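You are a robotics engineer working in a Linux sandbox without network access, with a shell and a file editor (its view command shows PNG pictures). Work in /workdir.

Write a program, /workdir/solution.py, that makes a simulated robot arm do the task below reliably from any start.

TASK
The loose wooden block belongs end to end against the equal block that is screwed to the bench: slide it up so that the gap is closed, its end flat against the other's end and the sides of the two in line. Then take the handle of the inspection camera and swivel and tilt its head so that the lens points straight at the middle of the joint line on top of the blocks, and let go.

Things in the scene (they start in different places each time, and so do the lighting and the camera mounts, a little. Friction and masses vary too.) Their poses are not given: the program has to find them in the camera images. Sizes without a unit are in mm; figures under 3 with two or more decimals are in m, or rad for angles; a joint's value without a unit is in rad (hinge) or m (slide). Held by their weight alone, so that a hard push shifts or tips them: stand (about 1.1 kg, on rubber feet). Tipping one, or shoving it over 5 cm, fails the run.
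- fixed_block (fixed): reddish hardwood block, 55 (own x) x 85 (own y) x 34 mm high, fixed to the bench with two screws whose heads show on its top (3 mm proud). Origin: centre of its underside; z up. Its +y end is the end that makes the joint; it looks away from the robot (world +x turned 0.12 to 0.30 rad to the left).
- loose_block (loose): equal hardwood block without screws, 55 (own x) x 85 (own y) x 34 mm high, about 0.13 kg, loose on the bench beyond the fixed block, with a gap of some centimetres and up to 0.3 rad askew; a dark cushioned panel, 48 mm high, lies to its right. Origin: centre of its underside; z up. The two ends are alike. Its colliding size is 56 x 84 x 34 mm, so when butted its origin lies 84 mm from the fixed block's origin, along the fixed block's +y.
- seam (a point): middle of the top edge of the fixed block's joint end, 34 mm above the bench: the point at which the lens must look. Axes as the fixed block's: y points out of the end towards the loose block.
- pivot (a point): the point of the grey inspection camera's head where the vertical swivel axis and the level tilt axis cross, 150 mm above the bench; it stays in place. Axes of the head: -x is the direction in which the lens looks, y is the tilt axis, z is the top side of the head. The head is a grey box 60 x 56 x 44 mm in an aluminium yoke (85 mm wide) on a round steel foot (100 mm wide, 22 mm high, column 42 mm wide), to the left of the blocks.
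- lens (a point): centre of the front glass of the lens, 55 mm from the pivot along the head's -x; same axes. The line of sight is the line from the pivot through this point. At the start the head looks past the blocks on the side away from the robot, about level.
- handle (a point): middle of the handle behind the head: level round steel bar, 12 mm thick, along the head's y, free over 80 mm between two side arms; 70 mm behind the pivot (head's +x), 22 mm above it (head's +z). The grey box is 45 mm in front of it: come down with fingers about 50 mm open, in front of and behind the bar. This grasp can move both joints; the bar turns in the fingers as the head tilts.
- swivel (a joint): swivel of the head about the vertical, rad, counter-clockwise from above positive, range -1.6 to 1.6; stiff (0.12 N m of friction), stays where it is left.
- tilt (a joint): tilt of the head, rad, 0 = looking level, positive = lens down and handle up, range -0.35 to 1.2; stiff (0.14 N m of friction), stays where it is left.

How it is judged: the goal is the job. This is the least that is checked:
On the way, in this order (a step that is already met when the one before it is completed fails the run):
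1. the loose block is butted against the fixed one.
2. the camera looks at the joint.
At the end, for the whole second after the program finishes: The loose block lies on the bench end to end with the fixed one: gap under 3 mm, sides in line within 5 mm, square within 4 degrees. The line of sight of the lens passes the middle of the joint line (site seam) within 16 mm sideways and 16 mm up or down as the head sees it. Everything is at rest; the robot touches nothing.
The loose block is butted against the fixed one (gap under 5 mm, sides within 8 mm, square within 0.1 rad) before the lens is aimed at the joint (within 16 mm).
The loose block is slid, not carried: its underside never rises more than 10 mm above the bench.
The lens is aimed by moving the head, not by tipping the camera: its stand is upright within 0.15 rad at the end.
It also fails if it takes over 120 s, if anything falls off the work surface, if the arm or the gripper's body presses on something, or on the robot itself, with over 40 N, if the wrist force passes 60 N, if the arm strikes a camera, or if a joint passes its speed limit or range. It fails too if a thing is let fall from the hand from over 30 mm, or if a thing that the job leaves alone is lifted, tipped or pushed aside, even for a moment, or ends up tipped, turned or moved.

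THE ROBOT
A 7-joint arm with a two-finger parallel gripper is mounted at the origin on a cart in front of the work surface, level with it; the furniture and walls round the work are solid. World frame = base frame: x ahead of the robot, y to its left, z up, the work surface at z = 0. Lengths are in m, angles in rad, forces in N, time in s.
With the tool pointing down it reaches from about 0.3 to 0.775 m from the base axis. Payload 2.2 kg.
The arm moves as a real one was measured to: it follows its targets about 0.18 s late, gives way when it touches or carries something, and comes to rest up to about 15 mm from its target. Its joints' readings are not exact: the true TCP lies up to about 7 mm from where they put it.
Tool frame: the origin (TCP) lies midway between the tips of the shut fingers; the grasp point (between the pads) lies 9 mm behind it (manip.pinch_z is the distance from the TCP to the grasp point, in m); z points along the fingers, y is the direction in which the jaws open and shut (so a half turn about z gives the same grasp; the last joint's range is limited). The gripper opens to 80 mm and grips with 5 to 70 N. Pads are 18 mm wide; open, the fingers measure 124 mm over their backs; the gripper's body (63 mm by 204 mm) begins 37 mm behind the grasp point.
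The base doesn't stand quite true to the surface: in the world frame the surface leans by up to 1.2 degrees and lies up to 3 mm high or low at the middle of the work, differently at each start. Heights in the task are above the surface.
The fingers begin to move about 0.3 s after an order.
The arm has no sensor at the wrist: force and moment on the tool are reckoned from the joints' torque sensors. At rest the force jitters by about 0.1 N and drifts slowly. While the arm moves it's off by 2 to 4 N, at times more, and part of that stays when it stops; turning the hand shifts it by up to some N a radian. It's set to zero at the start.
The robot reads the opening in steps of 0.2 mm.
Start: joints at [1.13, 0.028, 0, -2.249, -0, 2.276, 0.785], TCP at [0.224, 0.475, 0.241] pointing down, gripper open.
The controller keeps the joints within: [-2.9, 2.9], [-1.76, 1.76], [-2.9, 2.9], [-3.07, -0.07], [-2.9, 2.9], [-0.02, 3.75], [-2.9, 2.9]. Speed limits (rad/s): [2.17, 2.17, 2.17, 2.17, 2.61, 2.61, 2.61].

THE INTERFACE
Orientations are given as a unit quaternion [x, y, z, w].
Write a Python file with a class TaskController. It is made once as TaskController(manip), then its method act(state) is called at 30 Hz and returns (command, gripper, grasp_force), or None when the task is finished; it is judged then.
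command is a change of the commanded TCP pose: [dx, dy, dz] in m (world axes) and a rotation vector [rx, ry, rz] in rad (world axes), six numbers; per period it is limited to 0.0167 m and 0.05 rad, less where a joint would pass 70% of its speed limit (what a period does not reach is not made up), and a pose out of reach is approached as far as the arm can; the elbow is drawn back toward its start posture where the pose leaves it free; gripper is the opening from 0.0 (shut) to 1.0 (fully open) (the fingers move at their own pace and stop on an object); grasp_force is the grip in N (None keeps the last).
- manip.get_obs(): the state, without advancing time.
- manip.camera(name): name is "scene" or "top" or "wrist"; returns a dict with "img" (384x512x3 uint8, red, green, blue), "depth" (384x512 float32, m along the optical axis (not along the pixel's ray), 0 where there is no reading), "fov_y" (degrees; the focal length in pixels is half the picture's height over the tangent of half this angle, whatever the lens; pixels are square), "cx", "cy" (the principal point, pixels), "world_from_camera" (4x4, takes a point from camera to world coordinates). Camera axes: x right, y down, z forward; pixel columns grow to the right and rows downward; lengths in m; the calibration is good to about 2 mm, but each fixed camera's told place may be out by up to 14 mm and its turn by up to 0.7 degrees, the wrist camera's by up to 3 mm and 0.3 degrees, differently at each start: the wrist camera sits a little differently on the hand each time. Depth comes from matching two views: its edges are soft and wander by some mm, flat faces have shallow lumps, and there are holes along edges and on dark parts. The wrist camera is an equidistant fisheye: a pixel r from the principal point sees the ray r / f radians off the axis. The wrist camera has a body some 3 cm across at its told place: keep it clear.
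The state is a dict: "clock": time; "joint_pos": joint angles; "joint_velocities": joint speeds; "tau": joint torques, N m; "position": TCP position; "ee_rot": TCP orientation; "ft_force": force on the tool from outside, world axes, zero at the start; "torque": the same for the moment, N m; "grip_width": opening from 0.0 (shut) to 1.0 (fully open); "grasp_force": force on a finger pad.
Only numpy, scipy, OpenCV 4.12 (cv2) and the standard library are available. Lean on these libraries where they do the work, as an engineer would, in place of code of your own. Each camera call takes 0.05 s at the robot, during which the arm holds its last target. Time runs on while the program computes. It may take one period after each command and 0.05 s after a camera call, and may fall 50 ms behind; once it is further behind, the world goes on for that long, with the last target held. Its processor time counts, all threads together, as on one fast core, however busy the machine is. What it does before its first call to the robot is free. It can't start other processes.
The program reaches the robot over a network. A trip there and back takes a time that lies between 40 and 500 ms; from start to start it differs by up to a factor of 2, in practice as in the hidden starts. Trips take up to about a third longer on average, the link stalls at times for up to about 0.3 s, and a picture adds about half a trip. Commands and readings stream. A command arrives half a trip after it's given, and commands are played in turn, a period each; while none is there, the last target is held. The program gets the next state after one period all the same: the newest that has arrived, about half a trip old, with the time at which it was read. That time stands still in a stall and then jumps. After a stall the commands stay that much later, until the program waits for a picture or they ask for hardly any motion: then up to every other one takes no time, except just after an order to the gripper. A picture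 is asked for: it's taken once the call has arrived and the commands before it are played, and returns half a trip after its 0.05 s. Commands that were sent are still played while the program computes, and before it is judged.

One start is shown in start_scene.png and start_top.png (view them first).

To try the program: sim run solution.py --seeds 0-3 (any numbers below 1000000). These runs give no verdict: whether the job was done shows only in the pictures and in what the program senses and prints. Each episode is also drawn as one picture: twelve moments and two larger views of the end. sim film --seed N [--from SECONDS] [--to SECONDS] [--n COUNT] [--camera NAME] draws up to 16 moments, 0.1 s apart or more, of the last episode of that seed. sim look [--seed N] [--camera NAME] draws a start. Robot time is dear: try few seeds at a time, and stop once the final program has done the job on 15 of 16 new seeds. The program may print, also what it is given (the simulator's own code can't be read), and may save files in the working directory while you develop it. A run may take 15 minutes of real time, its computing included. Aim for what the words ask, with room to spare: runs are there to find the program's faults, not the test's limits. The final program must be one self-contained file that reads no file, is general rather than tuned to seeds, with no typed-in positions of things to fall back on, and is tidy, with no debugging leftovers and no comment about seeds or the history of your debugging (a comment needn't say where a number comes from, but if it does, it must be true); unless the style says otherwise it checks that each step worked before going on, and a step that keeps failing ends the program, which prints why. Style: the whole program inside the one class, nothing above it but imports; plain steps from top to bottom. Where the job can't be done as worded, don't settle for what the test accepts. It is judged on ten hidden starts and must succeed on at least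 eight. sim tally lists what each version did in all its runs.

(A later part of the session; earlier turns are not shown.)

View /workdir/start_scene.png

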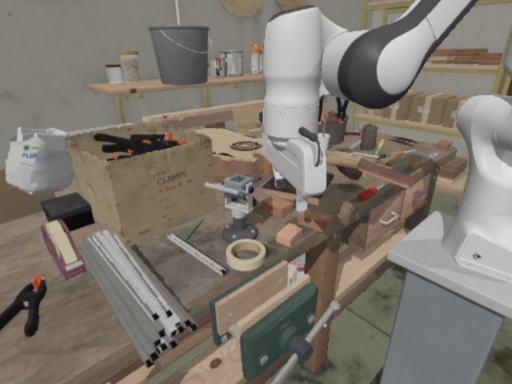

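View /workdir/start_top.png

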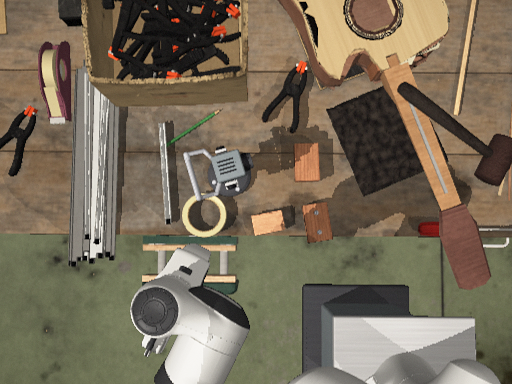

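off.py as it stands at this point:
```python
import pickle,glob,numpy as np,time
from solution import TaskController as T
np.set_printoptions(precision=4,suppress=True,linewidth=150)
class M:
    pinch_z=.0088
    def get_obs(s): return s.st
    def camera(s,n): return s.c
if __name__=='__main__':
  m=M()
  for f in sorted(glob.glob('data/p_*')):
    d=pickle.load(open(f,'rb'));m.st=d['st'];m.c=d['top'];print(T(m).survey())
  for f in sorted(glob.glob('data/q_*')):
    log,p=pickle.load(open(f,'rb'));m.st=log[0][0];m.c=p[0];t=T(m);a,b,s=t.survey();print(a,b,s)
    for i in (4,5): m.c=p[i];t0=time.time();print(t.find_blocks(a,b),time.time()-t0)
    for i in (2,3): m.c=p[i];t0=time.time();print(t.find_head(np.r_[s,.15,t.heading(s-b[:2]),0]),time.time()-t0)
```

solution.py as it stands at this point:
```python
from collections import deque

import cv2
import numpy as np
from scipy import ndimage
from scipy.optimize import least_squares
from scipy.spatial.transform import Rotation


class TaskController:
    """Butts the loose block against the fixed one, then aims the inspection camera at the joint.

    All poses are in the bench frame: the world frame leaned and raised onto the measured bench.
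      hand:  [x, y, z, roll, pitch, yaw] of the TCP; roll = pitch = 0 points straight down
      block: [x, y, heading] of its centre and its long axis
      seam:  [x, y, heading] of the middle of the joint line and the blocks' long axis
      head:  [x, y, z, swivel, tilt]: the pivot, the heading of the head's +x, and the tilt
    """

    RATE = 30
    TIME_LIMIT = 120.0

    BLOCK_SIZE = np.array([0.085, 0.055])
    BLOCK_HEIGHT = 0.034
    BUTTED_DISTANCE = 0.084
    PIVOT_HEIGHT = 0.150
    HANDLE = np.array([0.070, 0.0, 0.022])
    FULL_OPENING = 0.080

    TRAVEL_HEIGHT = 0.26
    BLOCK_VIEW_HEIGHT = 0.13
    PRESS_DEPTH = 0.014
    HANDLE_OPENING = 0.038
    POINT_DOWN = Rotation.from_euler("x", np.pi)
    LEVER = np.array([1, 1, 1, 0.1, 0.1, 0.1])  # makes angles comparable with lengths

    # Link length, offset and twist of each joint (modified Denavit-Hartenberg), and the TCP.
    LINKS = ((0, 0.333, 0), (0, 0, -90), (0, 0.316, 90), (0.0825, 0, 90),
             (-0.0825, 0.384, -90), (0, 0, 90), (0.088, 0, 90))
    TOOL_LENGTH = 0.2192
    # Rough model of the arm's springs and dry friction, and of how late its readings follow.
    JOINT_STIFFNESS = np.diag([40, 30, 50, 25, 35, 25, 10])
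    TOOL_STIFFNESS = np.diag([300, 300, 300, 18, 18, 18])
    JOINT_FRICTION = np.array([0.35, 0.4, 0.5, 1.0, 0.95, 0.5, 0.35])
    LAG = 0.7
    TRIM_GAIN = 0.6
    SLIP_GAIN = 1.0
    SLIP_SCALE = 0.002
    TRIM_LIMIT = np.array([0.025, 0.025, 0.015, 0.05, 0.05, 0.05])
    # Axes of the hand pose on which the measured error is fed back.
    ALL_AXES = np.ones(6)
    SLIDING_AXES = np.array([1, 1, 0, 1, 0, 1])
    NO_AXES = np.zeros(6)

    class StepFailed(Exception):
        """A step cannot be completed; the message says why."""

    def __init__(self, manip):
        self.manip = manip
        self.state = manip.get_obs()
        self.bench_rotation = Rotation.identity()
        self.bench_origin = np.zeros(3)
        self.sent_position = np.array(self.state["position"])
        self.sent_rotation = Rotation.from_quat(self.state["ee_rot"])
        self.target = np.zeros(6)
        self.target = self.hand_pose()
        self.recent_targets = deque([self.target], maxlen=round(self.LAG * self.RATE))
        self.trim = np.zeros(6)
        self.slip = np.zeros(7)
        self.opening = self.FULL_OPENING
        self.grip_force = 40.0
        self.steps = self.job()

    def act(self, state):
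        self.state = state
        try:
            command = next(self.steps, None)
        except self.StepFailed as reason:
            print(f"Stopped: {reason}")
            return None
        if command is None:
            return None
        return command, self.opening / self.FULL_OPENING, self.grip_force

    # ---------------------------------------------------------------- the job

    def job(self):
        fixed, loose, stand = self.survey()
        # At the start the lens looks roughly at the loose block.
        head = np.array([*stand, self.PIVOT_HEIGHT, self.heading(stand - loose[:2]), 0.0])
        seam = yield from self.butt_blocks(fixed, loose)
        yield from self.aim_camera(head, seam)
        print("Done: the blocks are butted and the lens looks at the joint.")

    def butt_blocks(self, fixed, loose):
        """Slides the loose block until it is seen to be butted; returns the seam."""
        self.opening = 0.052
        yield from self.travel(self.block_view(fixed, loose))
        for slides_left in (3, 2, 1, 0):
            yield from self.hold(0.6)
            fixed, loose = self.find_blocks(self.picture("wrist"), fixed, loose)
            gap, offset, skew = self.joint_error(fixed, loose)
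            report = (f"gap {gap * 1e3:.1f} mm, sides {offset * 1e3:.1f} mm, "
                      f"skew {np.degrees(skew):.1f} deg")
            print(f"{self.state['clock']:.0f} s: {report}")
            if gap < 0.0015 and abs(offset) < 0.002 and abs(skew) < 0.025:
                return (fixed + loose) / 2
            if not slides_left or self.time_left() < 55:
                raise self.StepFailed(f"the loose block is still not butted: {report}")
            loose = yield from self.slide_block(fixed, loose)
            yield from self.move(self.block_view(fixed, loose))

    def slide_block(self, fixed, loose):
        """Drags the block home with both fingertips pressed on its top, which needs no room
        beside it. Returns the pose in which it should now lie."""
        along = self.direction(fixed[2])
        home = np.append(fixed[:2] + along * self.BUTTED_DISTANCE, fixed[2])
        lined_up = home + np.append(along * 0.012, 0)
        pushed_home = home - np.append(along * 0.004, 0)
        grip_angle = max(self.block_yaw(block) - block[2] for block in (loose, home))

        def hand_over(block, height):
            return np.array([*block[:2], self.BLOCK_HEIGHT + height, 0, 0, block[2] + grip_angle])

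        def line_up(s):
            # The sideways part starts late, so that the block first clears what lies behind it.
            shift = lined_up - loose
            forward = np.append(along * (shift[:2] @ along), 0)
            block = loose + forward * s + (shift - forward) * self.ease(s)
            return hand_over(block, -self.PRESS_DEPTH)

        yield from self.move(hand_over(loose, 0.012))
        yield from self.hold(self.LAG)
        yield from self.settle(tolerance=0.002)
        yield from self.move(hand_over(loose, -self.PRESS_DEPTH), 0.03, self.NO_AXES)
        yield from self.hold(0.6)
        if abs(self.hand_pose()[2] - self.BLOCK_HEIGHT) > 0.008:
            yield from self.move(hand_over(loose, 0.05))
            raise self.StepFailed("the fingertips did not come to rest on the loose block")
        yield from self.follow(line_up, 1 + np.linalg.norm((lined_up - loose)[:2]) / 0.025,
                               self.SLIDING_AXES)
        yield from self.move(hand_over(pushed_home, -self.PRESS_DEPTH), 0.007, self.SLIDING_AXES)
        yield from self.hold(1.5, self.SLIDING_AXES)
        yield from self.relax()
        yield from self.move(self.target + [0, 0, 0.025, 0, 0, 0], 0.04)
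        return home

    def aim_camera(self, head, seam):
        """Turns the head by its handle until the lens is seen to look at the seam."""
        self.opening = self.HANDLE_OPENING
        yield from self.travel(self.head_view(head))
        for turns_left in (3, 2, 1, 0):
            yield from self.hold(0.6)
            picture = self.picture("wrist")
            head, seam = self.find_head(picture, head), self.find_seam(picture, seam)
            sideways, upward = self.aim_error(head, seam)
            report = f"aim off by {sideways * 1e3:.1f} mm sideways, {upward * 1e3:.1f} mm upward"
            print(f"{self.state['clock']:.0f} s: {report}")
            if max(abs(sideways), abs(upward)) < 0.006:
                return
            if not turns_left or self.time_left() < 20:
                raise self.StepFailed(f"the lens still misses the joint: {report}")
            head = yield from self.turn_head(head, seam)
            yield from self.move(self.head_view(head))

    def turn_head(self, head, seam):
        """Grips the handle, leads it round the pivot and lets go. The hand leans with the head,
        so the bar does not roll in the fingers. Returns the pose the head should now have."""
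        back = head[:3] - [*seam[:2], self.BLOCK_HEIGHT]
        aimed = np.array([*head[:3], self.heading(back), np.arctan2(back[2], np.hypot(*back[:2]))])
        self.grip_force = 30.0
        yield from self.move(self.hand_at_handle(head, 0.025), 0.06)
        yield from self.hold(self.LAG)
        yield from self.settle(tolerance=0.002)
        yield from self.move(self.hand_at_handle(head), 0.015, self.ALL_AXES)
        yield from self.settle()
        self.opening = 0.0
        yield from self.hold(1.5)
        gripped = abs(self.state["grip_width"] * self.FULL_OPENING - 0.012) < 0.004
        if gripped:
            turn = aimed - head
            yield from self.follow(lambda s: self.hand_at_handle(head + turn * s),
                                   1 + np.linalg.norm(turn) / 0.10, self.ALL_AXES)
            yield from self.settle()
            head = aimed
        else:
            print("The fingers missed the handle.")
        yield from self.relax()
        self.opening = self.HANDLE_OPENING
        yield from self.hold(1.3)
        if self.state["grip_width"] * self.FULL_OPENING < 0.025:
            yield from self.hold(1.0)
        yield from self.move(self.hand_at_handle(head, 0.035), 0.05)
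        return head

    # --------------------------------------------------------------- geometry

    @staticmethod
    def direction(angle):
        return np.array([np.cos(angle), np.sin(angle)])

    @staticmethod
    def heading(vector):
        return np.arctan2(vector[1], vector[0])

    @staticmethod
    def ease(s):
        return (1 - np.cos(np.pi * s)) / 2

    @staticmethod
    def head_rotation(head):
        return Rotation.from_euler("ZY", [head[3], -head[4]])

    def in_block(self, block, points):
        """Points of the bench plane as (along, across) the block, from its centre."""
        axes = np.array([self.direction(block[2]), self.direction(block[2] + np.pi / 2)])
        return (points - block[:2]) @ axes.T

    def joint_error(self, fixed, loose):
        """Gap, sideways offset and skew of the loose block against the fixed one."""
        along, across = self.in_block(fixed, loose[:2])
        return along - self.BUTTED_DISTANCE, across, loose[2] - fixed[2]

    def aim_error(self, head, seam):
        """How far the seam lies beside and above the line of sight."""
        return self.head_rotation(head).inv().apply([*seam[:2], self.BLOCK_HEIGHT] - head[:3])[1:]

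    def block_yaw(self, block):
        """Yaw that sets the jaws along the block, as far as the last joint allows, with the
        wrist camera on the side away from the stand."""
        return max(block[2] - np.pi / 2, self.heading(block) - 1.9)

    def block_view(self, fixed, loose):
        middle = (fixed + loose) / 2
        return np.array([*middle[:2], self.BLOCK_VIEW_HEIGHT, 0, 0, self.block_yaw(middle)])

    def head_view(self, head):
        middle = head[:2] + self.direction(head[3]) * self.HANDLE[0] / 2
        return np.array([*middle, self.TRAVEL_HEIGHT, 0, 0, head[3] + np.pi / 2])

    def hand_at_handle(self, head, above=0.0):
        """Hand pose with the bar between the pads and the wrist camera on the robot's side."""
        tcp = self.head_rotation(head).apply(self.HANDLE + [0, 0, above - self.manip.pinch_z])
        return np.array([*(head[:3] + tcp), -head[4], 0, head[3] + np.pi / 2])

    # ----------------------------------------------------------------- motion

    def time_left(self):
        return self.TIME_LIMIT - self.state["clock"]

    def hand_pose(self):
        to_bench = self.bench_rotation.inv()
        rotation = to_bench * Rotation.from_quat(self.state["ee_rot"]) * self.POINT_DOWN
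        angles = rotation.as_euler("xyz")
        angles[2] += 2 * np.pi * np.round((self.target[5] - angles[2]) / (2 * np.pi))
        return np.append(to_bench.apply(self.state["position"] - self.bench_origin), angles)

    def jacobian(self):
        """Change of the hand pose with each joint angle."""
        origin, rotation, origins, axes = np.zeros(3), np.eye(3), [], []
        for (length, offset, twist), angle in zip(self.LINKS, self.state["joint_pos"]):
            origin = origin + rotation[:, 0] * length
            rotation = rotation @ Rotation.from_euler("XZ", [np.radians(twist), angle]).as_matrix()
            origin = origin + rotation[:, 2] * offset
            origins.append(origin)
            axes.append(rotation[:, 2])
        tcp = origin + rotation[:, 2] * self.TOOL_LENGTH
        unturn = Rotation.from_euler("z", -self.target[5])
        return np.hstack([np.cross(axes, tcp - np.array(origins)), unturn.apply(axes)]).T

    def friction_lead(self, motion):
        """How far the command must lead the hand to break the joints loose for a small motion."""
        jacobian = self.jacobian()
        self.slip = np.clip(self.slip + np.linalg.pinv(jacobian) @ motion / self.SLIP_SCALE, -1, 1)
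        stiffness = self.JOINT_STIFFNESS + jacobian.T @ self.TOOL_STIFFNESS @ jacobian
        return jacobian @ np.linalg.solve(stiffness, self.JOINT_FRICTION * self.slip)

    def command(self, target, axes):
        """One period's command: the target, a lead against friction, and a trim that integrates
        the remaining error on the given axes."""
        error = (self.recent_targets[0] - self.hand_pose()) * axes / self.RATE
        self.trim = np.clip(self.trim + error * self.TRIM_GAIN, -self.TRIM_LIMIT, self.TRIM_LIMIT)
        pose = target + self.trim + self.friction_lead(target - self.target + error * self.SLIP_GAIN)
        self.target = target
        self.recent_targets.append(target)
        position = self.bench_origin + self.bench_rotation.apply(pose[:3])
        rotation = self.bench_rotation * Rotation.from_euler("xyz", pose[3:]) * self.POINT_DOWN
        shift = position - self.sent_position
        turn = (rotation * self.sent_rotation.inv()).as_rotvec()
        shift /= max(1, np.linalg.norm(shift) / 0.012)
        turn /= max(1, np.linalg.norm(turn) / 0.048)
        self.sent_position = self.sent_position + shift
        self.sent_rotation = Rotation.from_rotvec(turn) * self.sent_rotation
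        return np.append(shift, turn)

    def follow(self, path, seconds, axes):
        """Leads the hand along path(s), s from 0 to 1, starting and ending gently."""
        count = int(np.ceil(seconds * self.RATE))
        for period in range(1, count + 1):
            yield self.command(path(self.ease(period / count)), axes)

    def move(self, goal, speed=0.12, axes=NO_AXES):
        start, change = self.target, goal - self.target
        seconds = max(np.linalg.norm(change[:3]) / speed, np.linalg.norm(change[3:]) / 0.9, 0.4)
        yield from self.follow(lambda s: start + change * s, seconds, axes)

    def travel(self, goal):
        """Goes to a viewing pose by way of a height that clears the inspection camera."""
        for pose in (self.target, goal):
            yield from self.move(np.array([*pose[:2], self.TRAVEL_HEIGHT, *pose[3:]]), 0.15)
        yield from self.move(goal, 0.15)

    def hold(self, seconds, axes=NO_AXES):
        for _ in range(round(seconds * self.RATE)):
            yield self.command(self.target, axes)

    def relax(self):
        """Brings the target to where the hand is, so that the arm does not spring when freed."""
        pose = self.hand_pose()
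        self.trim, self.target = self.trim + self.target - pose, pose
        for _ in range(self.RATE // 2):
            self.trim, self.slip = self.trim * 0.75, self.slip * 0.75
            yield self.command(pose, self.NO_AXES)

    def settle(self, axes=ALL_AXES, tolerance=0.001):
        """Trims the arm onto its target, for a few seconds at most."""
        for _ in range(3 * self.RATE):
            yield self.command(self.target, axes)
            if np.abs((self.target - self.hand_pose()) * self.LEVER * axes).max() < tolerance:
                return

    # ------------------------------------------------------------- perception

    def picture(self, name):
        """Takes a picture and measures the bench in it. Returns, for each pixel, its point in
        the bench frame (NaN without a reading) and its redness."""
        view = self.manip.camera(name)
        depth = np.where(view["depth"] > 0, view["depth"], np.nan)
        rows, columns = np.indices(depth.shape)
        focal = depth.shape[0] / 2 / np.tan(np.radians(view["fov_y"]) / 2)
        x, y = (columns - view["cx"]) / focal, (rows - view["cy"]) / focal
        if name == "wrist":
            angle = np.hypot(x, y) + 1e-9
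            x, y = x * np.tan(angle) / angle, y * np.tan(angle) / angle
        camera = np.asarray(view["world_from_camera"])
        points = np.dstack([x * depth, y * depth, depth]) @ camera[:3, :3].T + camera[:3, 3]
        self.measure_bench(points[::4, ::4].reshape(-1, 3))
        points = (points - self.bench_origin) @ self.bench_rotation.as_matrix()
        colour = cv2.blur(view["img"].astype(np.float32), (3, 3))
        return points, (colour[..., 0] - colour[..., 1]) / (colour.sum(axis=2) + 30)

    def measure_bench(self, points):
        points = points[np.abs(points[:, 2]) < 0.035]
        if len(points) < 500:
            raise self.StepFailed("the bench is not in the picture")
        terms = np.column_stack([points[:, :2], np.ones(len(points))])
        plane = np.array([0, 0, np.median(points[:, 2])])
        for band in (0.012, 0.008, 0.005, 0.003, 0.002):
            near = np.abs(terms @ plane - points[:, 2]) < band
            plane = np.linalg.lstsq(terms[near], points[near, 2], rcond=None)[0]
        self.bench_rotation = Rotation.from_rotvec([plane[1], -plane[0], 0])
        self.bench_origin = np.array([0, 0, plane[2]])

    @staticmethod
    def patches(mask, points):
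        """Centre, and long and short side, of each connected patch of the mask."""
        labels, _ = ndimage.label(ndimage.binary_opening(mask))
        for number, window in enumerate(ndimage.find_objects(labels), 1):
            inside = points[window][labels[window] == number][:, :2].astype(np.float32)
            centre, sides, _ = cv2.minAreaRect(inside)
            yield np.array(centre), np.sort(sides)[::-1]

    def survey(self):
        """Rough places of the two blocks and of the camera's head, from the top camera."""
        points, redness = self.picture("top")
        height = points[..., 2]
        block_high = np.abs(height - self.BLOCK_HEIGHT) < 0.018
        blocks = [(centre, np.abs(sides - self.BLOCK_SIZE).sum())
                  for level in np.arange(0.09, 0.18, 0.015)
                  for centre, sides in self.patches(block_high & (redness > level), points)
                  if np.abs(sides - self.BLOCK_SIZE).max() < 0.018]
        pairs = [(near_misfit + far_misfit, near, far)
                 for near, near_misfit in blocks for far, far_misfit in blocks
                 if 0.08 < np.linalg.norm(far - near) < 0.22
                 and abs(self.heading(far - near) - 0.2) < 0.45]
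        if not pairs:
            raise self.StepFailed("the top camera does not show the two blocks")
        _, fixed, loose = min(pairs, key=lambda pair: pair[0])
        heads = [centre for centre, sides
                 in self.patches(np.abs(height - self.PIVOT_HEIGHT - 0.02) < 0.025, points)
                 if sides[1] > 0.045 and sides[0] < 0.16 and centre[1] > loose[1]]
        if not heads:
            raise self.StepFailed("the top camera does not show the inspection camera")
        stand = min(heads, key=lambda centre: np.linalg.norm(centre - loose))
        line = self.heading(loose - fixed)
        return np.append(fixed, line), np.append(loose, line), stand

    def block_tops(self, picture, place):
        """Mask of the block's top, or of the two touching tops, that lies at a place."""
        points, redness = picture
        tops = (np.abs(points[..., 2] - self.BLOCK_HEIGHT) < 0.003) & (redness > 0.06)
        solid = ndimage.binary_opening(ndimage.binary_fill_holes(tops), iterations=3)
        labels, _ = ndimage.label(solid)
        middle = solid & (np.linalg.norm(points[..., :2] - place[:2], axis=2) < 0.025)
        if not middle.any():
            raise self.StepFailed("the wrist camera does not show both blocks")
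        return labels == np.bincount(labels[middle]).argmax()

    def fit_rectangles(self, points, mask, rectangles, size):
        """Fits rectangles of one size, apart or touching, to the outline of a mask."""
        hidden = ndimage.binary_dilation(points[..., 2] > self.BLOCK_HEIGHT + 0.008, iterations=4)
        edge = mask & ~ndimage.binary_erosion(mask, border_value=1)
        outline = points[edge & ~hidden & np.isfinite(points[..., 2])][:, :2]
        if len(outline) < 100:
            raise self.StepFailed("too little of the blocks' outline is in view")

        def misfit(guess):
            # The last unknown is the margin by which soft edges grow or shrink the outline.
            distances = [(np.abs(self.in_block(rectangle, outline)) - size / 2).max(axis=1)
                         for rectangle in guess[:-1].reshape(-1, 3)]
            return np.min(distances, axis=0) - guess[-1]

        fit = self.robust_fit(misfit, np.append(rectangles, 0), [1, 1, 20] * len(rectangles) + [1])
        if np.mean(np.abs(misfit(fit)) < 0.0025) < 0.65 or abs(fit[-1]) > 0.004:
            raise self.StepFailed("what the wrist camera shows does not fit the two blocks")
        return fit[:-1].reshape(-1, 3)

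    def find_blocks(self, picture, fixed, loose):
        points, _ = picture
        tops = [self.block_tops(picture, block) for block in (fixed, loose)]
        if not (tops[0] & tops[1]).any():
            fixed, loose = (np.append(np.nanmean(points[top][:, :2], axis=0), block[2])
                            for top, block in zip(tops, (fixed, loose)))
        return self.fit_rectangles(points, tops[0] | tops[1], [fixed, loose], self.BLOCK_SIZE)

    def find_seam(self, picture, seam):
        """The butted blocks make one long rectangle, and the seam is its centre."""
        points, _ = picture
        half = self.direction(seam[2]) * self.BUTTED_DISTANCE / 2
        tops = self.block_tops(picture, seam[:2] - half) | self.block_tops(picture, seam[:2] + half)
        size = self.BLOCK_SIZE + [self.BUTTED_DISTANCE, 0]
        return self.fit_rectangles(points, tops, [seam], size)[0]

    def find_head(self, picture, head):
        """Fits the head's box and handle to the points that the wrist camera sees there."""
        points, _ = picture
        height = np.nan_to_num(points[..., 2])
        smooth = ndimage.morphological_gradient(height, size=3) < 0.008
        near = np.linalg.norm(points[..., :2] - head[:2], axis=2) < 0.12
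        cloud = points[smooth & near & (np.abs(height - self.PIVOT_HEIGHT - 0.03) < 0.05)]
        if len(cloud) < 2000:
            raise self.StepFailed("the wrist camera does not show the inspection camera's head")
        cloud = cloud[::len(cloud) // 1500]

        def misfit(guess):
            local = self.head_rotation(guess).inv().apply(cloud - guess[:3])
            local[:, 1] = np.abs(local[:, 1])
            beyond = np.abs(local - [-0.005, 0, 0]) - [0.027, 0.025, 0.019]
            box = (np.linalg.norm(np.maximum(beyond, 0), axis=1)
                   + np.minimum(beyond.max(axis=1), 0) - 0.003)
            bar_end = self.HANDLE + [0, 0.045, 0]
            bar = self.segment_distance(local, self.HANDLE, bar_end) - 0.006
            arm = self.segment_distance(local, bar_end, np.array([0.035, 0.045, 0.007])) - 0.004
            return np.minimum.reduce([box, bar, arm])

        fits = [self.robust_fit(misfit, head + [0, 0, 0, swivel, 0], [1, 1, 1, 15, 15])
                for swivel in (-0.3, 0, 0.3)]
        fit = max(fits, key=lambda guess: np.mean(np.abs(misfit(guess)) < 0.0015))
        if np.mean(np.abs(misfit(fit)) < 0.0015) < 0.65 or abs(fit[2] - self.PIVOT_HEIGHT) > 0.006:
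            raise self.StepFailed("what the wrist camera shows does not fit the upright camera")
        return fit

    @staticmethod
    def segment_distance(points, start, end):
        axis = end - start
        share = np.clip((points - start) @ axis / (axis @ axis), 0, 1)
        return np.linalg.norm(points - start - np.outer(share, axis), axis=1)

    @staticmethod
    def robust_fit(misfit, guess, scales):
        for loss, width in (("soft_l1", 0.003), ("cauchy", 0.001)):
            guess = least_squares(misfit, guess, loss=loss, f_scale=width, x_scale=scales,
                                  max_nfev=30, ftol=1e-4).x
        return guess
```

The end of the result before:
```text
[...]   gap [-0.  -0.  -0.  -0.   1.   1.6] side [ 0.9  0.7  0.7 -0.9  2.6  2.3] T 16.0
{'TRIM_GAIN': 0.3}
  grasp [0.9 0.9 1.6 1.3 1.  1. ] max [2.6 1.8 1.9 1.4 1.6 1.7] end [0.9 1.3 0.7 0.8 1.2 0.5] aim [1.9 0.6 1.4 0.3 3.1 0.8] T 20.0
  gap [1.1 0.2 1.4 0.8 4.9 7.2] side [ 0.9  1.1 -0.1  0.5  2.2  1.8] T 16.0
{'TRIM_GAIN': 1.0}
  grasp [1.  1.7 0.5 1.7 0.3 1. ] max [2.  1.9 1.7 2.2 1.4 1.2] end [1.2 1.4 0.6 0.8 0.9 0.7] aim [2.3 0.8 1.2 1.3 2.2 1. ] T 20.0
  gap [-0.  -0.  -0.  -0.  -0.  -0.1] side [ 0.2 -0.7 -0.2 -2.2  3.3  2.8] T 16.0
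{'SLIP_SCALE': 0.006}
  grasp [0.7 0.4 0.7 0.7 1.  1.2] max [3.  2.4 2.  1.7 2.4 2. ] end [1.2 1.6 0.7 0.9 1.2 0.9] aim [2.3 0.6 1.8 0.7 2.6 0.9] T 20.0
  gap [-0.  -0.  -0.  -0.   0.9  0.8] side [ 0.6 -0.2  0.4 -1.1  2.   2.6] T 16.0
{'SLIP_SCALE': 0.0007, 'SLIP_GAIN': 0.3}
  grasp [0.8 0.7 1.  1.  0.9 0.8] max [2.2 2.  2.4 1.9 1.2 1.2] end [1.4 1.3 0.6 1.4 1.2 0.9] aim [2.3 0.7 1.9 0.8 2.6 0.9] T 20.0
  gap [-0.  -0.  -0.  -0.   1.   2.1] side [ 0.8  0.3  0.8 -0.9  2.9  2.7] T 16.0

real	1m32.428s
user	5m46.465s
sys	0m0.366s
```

```bash
cd /workdir; python3 - <<'E'
s=open('solution.py').read()
def rep(a,b,n=1):
    global s
    assert s.count(a)==n,(a,s.count(a));s=s.replace(a,b)
rep('''        return jacobian @ np.linalg.solve(stiffness, self.JOINT_FRICTION * self.slip)
''','''        torques = self.JOINT_FRICTION * self.slip + jacobian[:2].T @ (self.drag * self.course)
        return jacobian @ np.linalg.solve(stiffness, torques)
''')
rep('''        stiffness = self.JOINT_S''','''        self.course = self.course + motion[:2] / self.COURSE_SCALE
        self.course /= max(1, np.linalg.norm(self.course))
        stiffness = self.JOINT_S''')
rep('''        self.slip = np.zeros(7)
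''','''        self.slip = np.zeros(7)  # way in which each joint is being turned, -1 to 1
        self.course = np.zeros(2)  # way in which the hand is moving over the bench
        self.drag = 0.0  # force that resists that motion
''')
rep("    SLIP_SCALE = 0.002\n","    SLIP_SCALE = 0.003\n    COURSE_SCALE = 0.002\n")
rep("    HANDLE_OPENING =","    SLIDING_DRAG = 3.5\n    RUN_IN = 0.014\n    HANDLE_OPENING =")
rep("np.append(along * 0.012, 0)","np.append(along * self.RUN_IN, 0)")
rep("        yield from self.follow(line_up, 1 +","        self.drag, self.course = self.SLIDING_DRAG, np.zeros(2)\n        yield from self.follow(line_up, 2 +")
rep("""        yield from self.hold(1.5, self.SLIDING_AXES)
""","""        yield from self.hold(1.5, self.SLIDING_AXES)
        self.drag = 0.0
""")
# camera calibration
rep("        fixed, loose, stand = self.survey()\n","        fixed, loose, stand = self.survey()\n        self.calibrate_wrist_camera()\n")
rep("        self.sent_position = np.array","        self.wrist_camera_shift = np.zeros(3)\n        self.sent_position = np.array")
rep("    FULL_OPENING = 0.080\n","    FULL_OPENING = 0.080\n    PAD_WIDTH = 0.018\n")
a=s.index("    def picture(");b=s.index("        self.measure_bench(points")
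s=s[:a]+'''    def world_points(self, view, fisheye):
        """The point that each pixel sees, in the world frame; NaN where there is no reading."""
        depth = np.where(view["depth"] > 0, view["depth"], np.nan)
        rows, columns = np.indices(depth.shape)
        focal = depth.shape[0] / 2 / np.tan(np.radians(view["fov_y"]) / 2)
        x, y = (columns - view["cx"]) / focal, (rows - view["cy"]) / focal
        if fisheye:
            angle = np.hypot(x, y) + 1e-9
            x, y = x * np.tan(angle) / angle, y * np.tan(angle) / angle
        points = np.dstack([x * depth, y * depth, depth])
        if fisheye:
            points += self.wrist_camera_shift
        camera = np.asarray(view["world_from_camera"])
        return points @ camera[:3, :3].T + camera[:3, 3]

    def calibrate_wrist_camera(self):
        """Corrects the wrist camera's told place by where it sees the open fingers' pads."""
        view = self.manip.camera("wrist")
        tool = Rotation.from_quat(self.state["ee_rot"]).as_matrix()
        points = (self.world_points(view, True).reshape(-1, 3) - self.state["position"]) @ tool
        x, y, _ = points[np.abs(points[:, 2] + self.manip.pinch_z) < 0.005].T
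        faces = [(np.abs(x) < 0.004) & (np.abs(y - side * self.FULL_OPENING / 2) < 0.006)
                 for side in (-1, 1)]
        flanks = (np.abs(x - self.PAD_WIDTH / 2) < 0.006) & (np.abs(np.abs(y) - 0.046) < 0.003)
        if min(part.sum() for part in (*faces, flanks)) < 10:
            raise self.StepFailed("the wrist camera does not show the fingers")
        seen_off = [np.median(x[flanks]) - self.PAD_WIDTH / 2,
                    np.mean([np.median(y[face]) for face in faces]), 0]
        self.wrist_camera_shift = -tool @ seen_off @ np.asarray(view["world_from_camera"])[:3, :3]

    def picture(self, name):
        """Takes a picture and measures the bench in it. Returns, for each pixel, its point in
        the bench frame and its redness."""
        view = self.manip.camera(name)
        points = self.world_points(view, fisheye=name == "wrist")
'''+s[b:]
open('solution.py','w').write(s)
E
python3 - <<'E'
from off import *
m=M()
for f in sorted(glob.glob('data/p_*')):
    d=pickle.load(open(f,'rb'));m.st=d['st'];m.c=d['wrist'];t=T(m);t.calibrate_wrist_camera();print(t.wrist_camera_shift*1e3);t.calibrate_wrist_camera();print('  resid',t.wrist_camera_shift*1e3)
E
sed -i "s/^cases=.*/cases=[(k,d,p,a) for k,S in(('h',H),('b',B)) for a in S for d,p in((13,p1),(19,p2))]/" bench.py
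OMP_NUM_THREADS=1 python3 bench.py "[{},dict(SLIDING_DRAG=5),dict(SLIP_GAIN=.5,TRIM_GAIN=.5),dict(SLIP_GAIN=.5,TRIM_GAIN=.5,SLIDING_DRAG=5),dict(RUN_IN=.02),dict(COURSE_SCALE=.005)]"
```

```text
[0.3452 0.3442 0.1273]
  resid [0.0231 0.0079 0.0029]
[ 0.362  -2.2417 -0.8288]
  resid [ 0.1154 -0.0172 -0.0064]
[ 2.8695 -1.0696 -0.3951]
  resid [0.0222 0.2071 0.0766]
[-0.378  -0.9336 -0.3452]
  resid [0.0831 0.008  0.003 ]
{}
  grasp [0.8 0.8 0.8 0.8 0.7 1.3] max [2.9 1.7 2.2 1.7 1.7 1.6] end [1.3 1.5 0.6 1.3 1.2 0.9] aim [2.3 0.7 2.  0.7 2.5 0.9] T 20.0
  gap [-0. -0. -0. -0. -0. -0.] side [0.6 0.3 1.3 0.8 0.7 0.7] T 17.0
{'SLIDING_DRAG': 5}
  grasp [0.8 0.8 0.8 0.8 0.7 1.3] max [2.9 1.7 2.2 1.7 1.7 1.6] end [1.3 1.5 0.6 1.3 1.2 0.9] aim [2.3 0.7 2.  0.7 2.5 0.9] T 20.0
  gap [-0. -0. -0. -0. -0. -0.] side [0.7 0.5 1.4 0.9 1.  0.6] T 17.0
{'SLIP_GAIN': 0.5, 'TRIM_GAIN': 0.5}
  grasp [0.8 0.5 0.9 0.7 0.9 1.1] max [3.  1.9 2.7 2.3 1.5 1.7] end [0.6 1.4 0.8 0.7 1.3 0.9] aim [2.3 0.6 2.1 0.5 2.7 0.9] T 20.0
  gap [-0. -0. -0. -0. -0. -0.] side [0.7 0.7 1.6 1.  0.7 0.9] T 17.0
{'SLIP_GAIN': 0.5, 'TRIM_GAIN': 0.5, 'SLIDING_DRAG': 5}
  grasp [0.8 0.5 0.9 0.7 0.9 1.1] max [3.  1.9 2.7 2.3 1.5 1.7] end [0.6 1.4 0.8 0.7 1.3 0.9] aim [2.3 0.6 2.1 0.5 2.7 0.9] T 20.0
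  gap [-0.  -0.  -0.  -0.  -0.  -0.1] side [0.7 0.8 1.9 1.5 0.6 0.8] T 17.0
{'RUN_IN': 0.02}
  grasp [0.8 0.8 0.8 0.8 0.7 1.3] max [2.9 1.7 2.2 1.7 1.7 1.6] end [1.3 1.5 0.6 1.3 1.2 0.9] aim [2.3 0.7 2.  0.7 2.5 0.9] T 20.0
  gap [-0. -0. -0. -0. -0. -0.] side [0.6 0.2 1.1 0.8 1.  1.2] T 18.0
{'COURSE_SCALE': 0.005}
  grasp [0.8 0.8 0.8 0.8 0.7 1.3] max [2.9 1.7 2.2 1.7 1.7 1.6] end [1.3 1.5 0.6 1.3 1.2 0.9] aim [2.3 0.7 2.  0.7 2.5 0.9] T 20.0
  gap [-0. -0. -0. -0. -0. -0.] side [0.6 0.1 1.4 1.1 0.6 0.7] T 17.0
```

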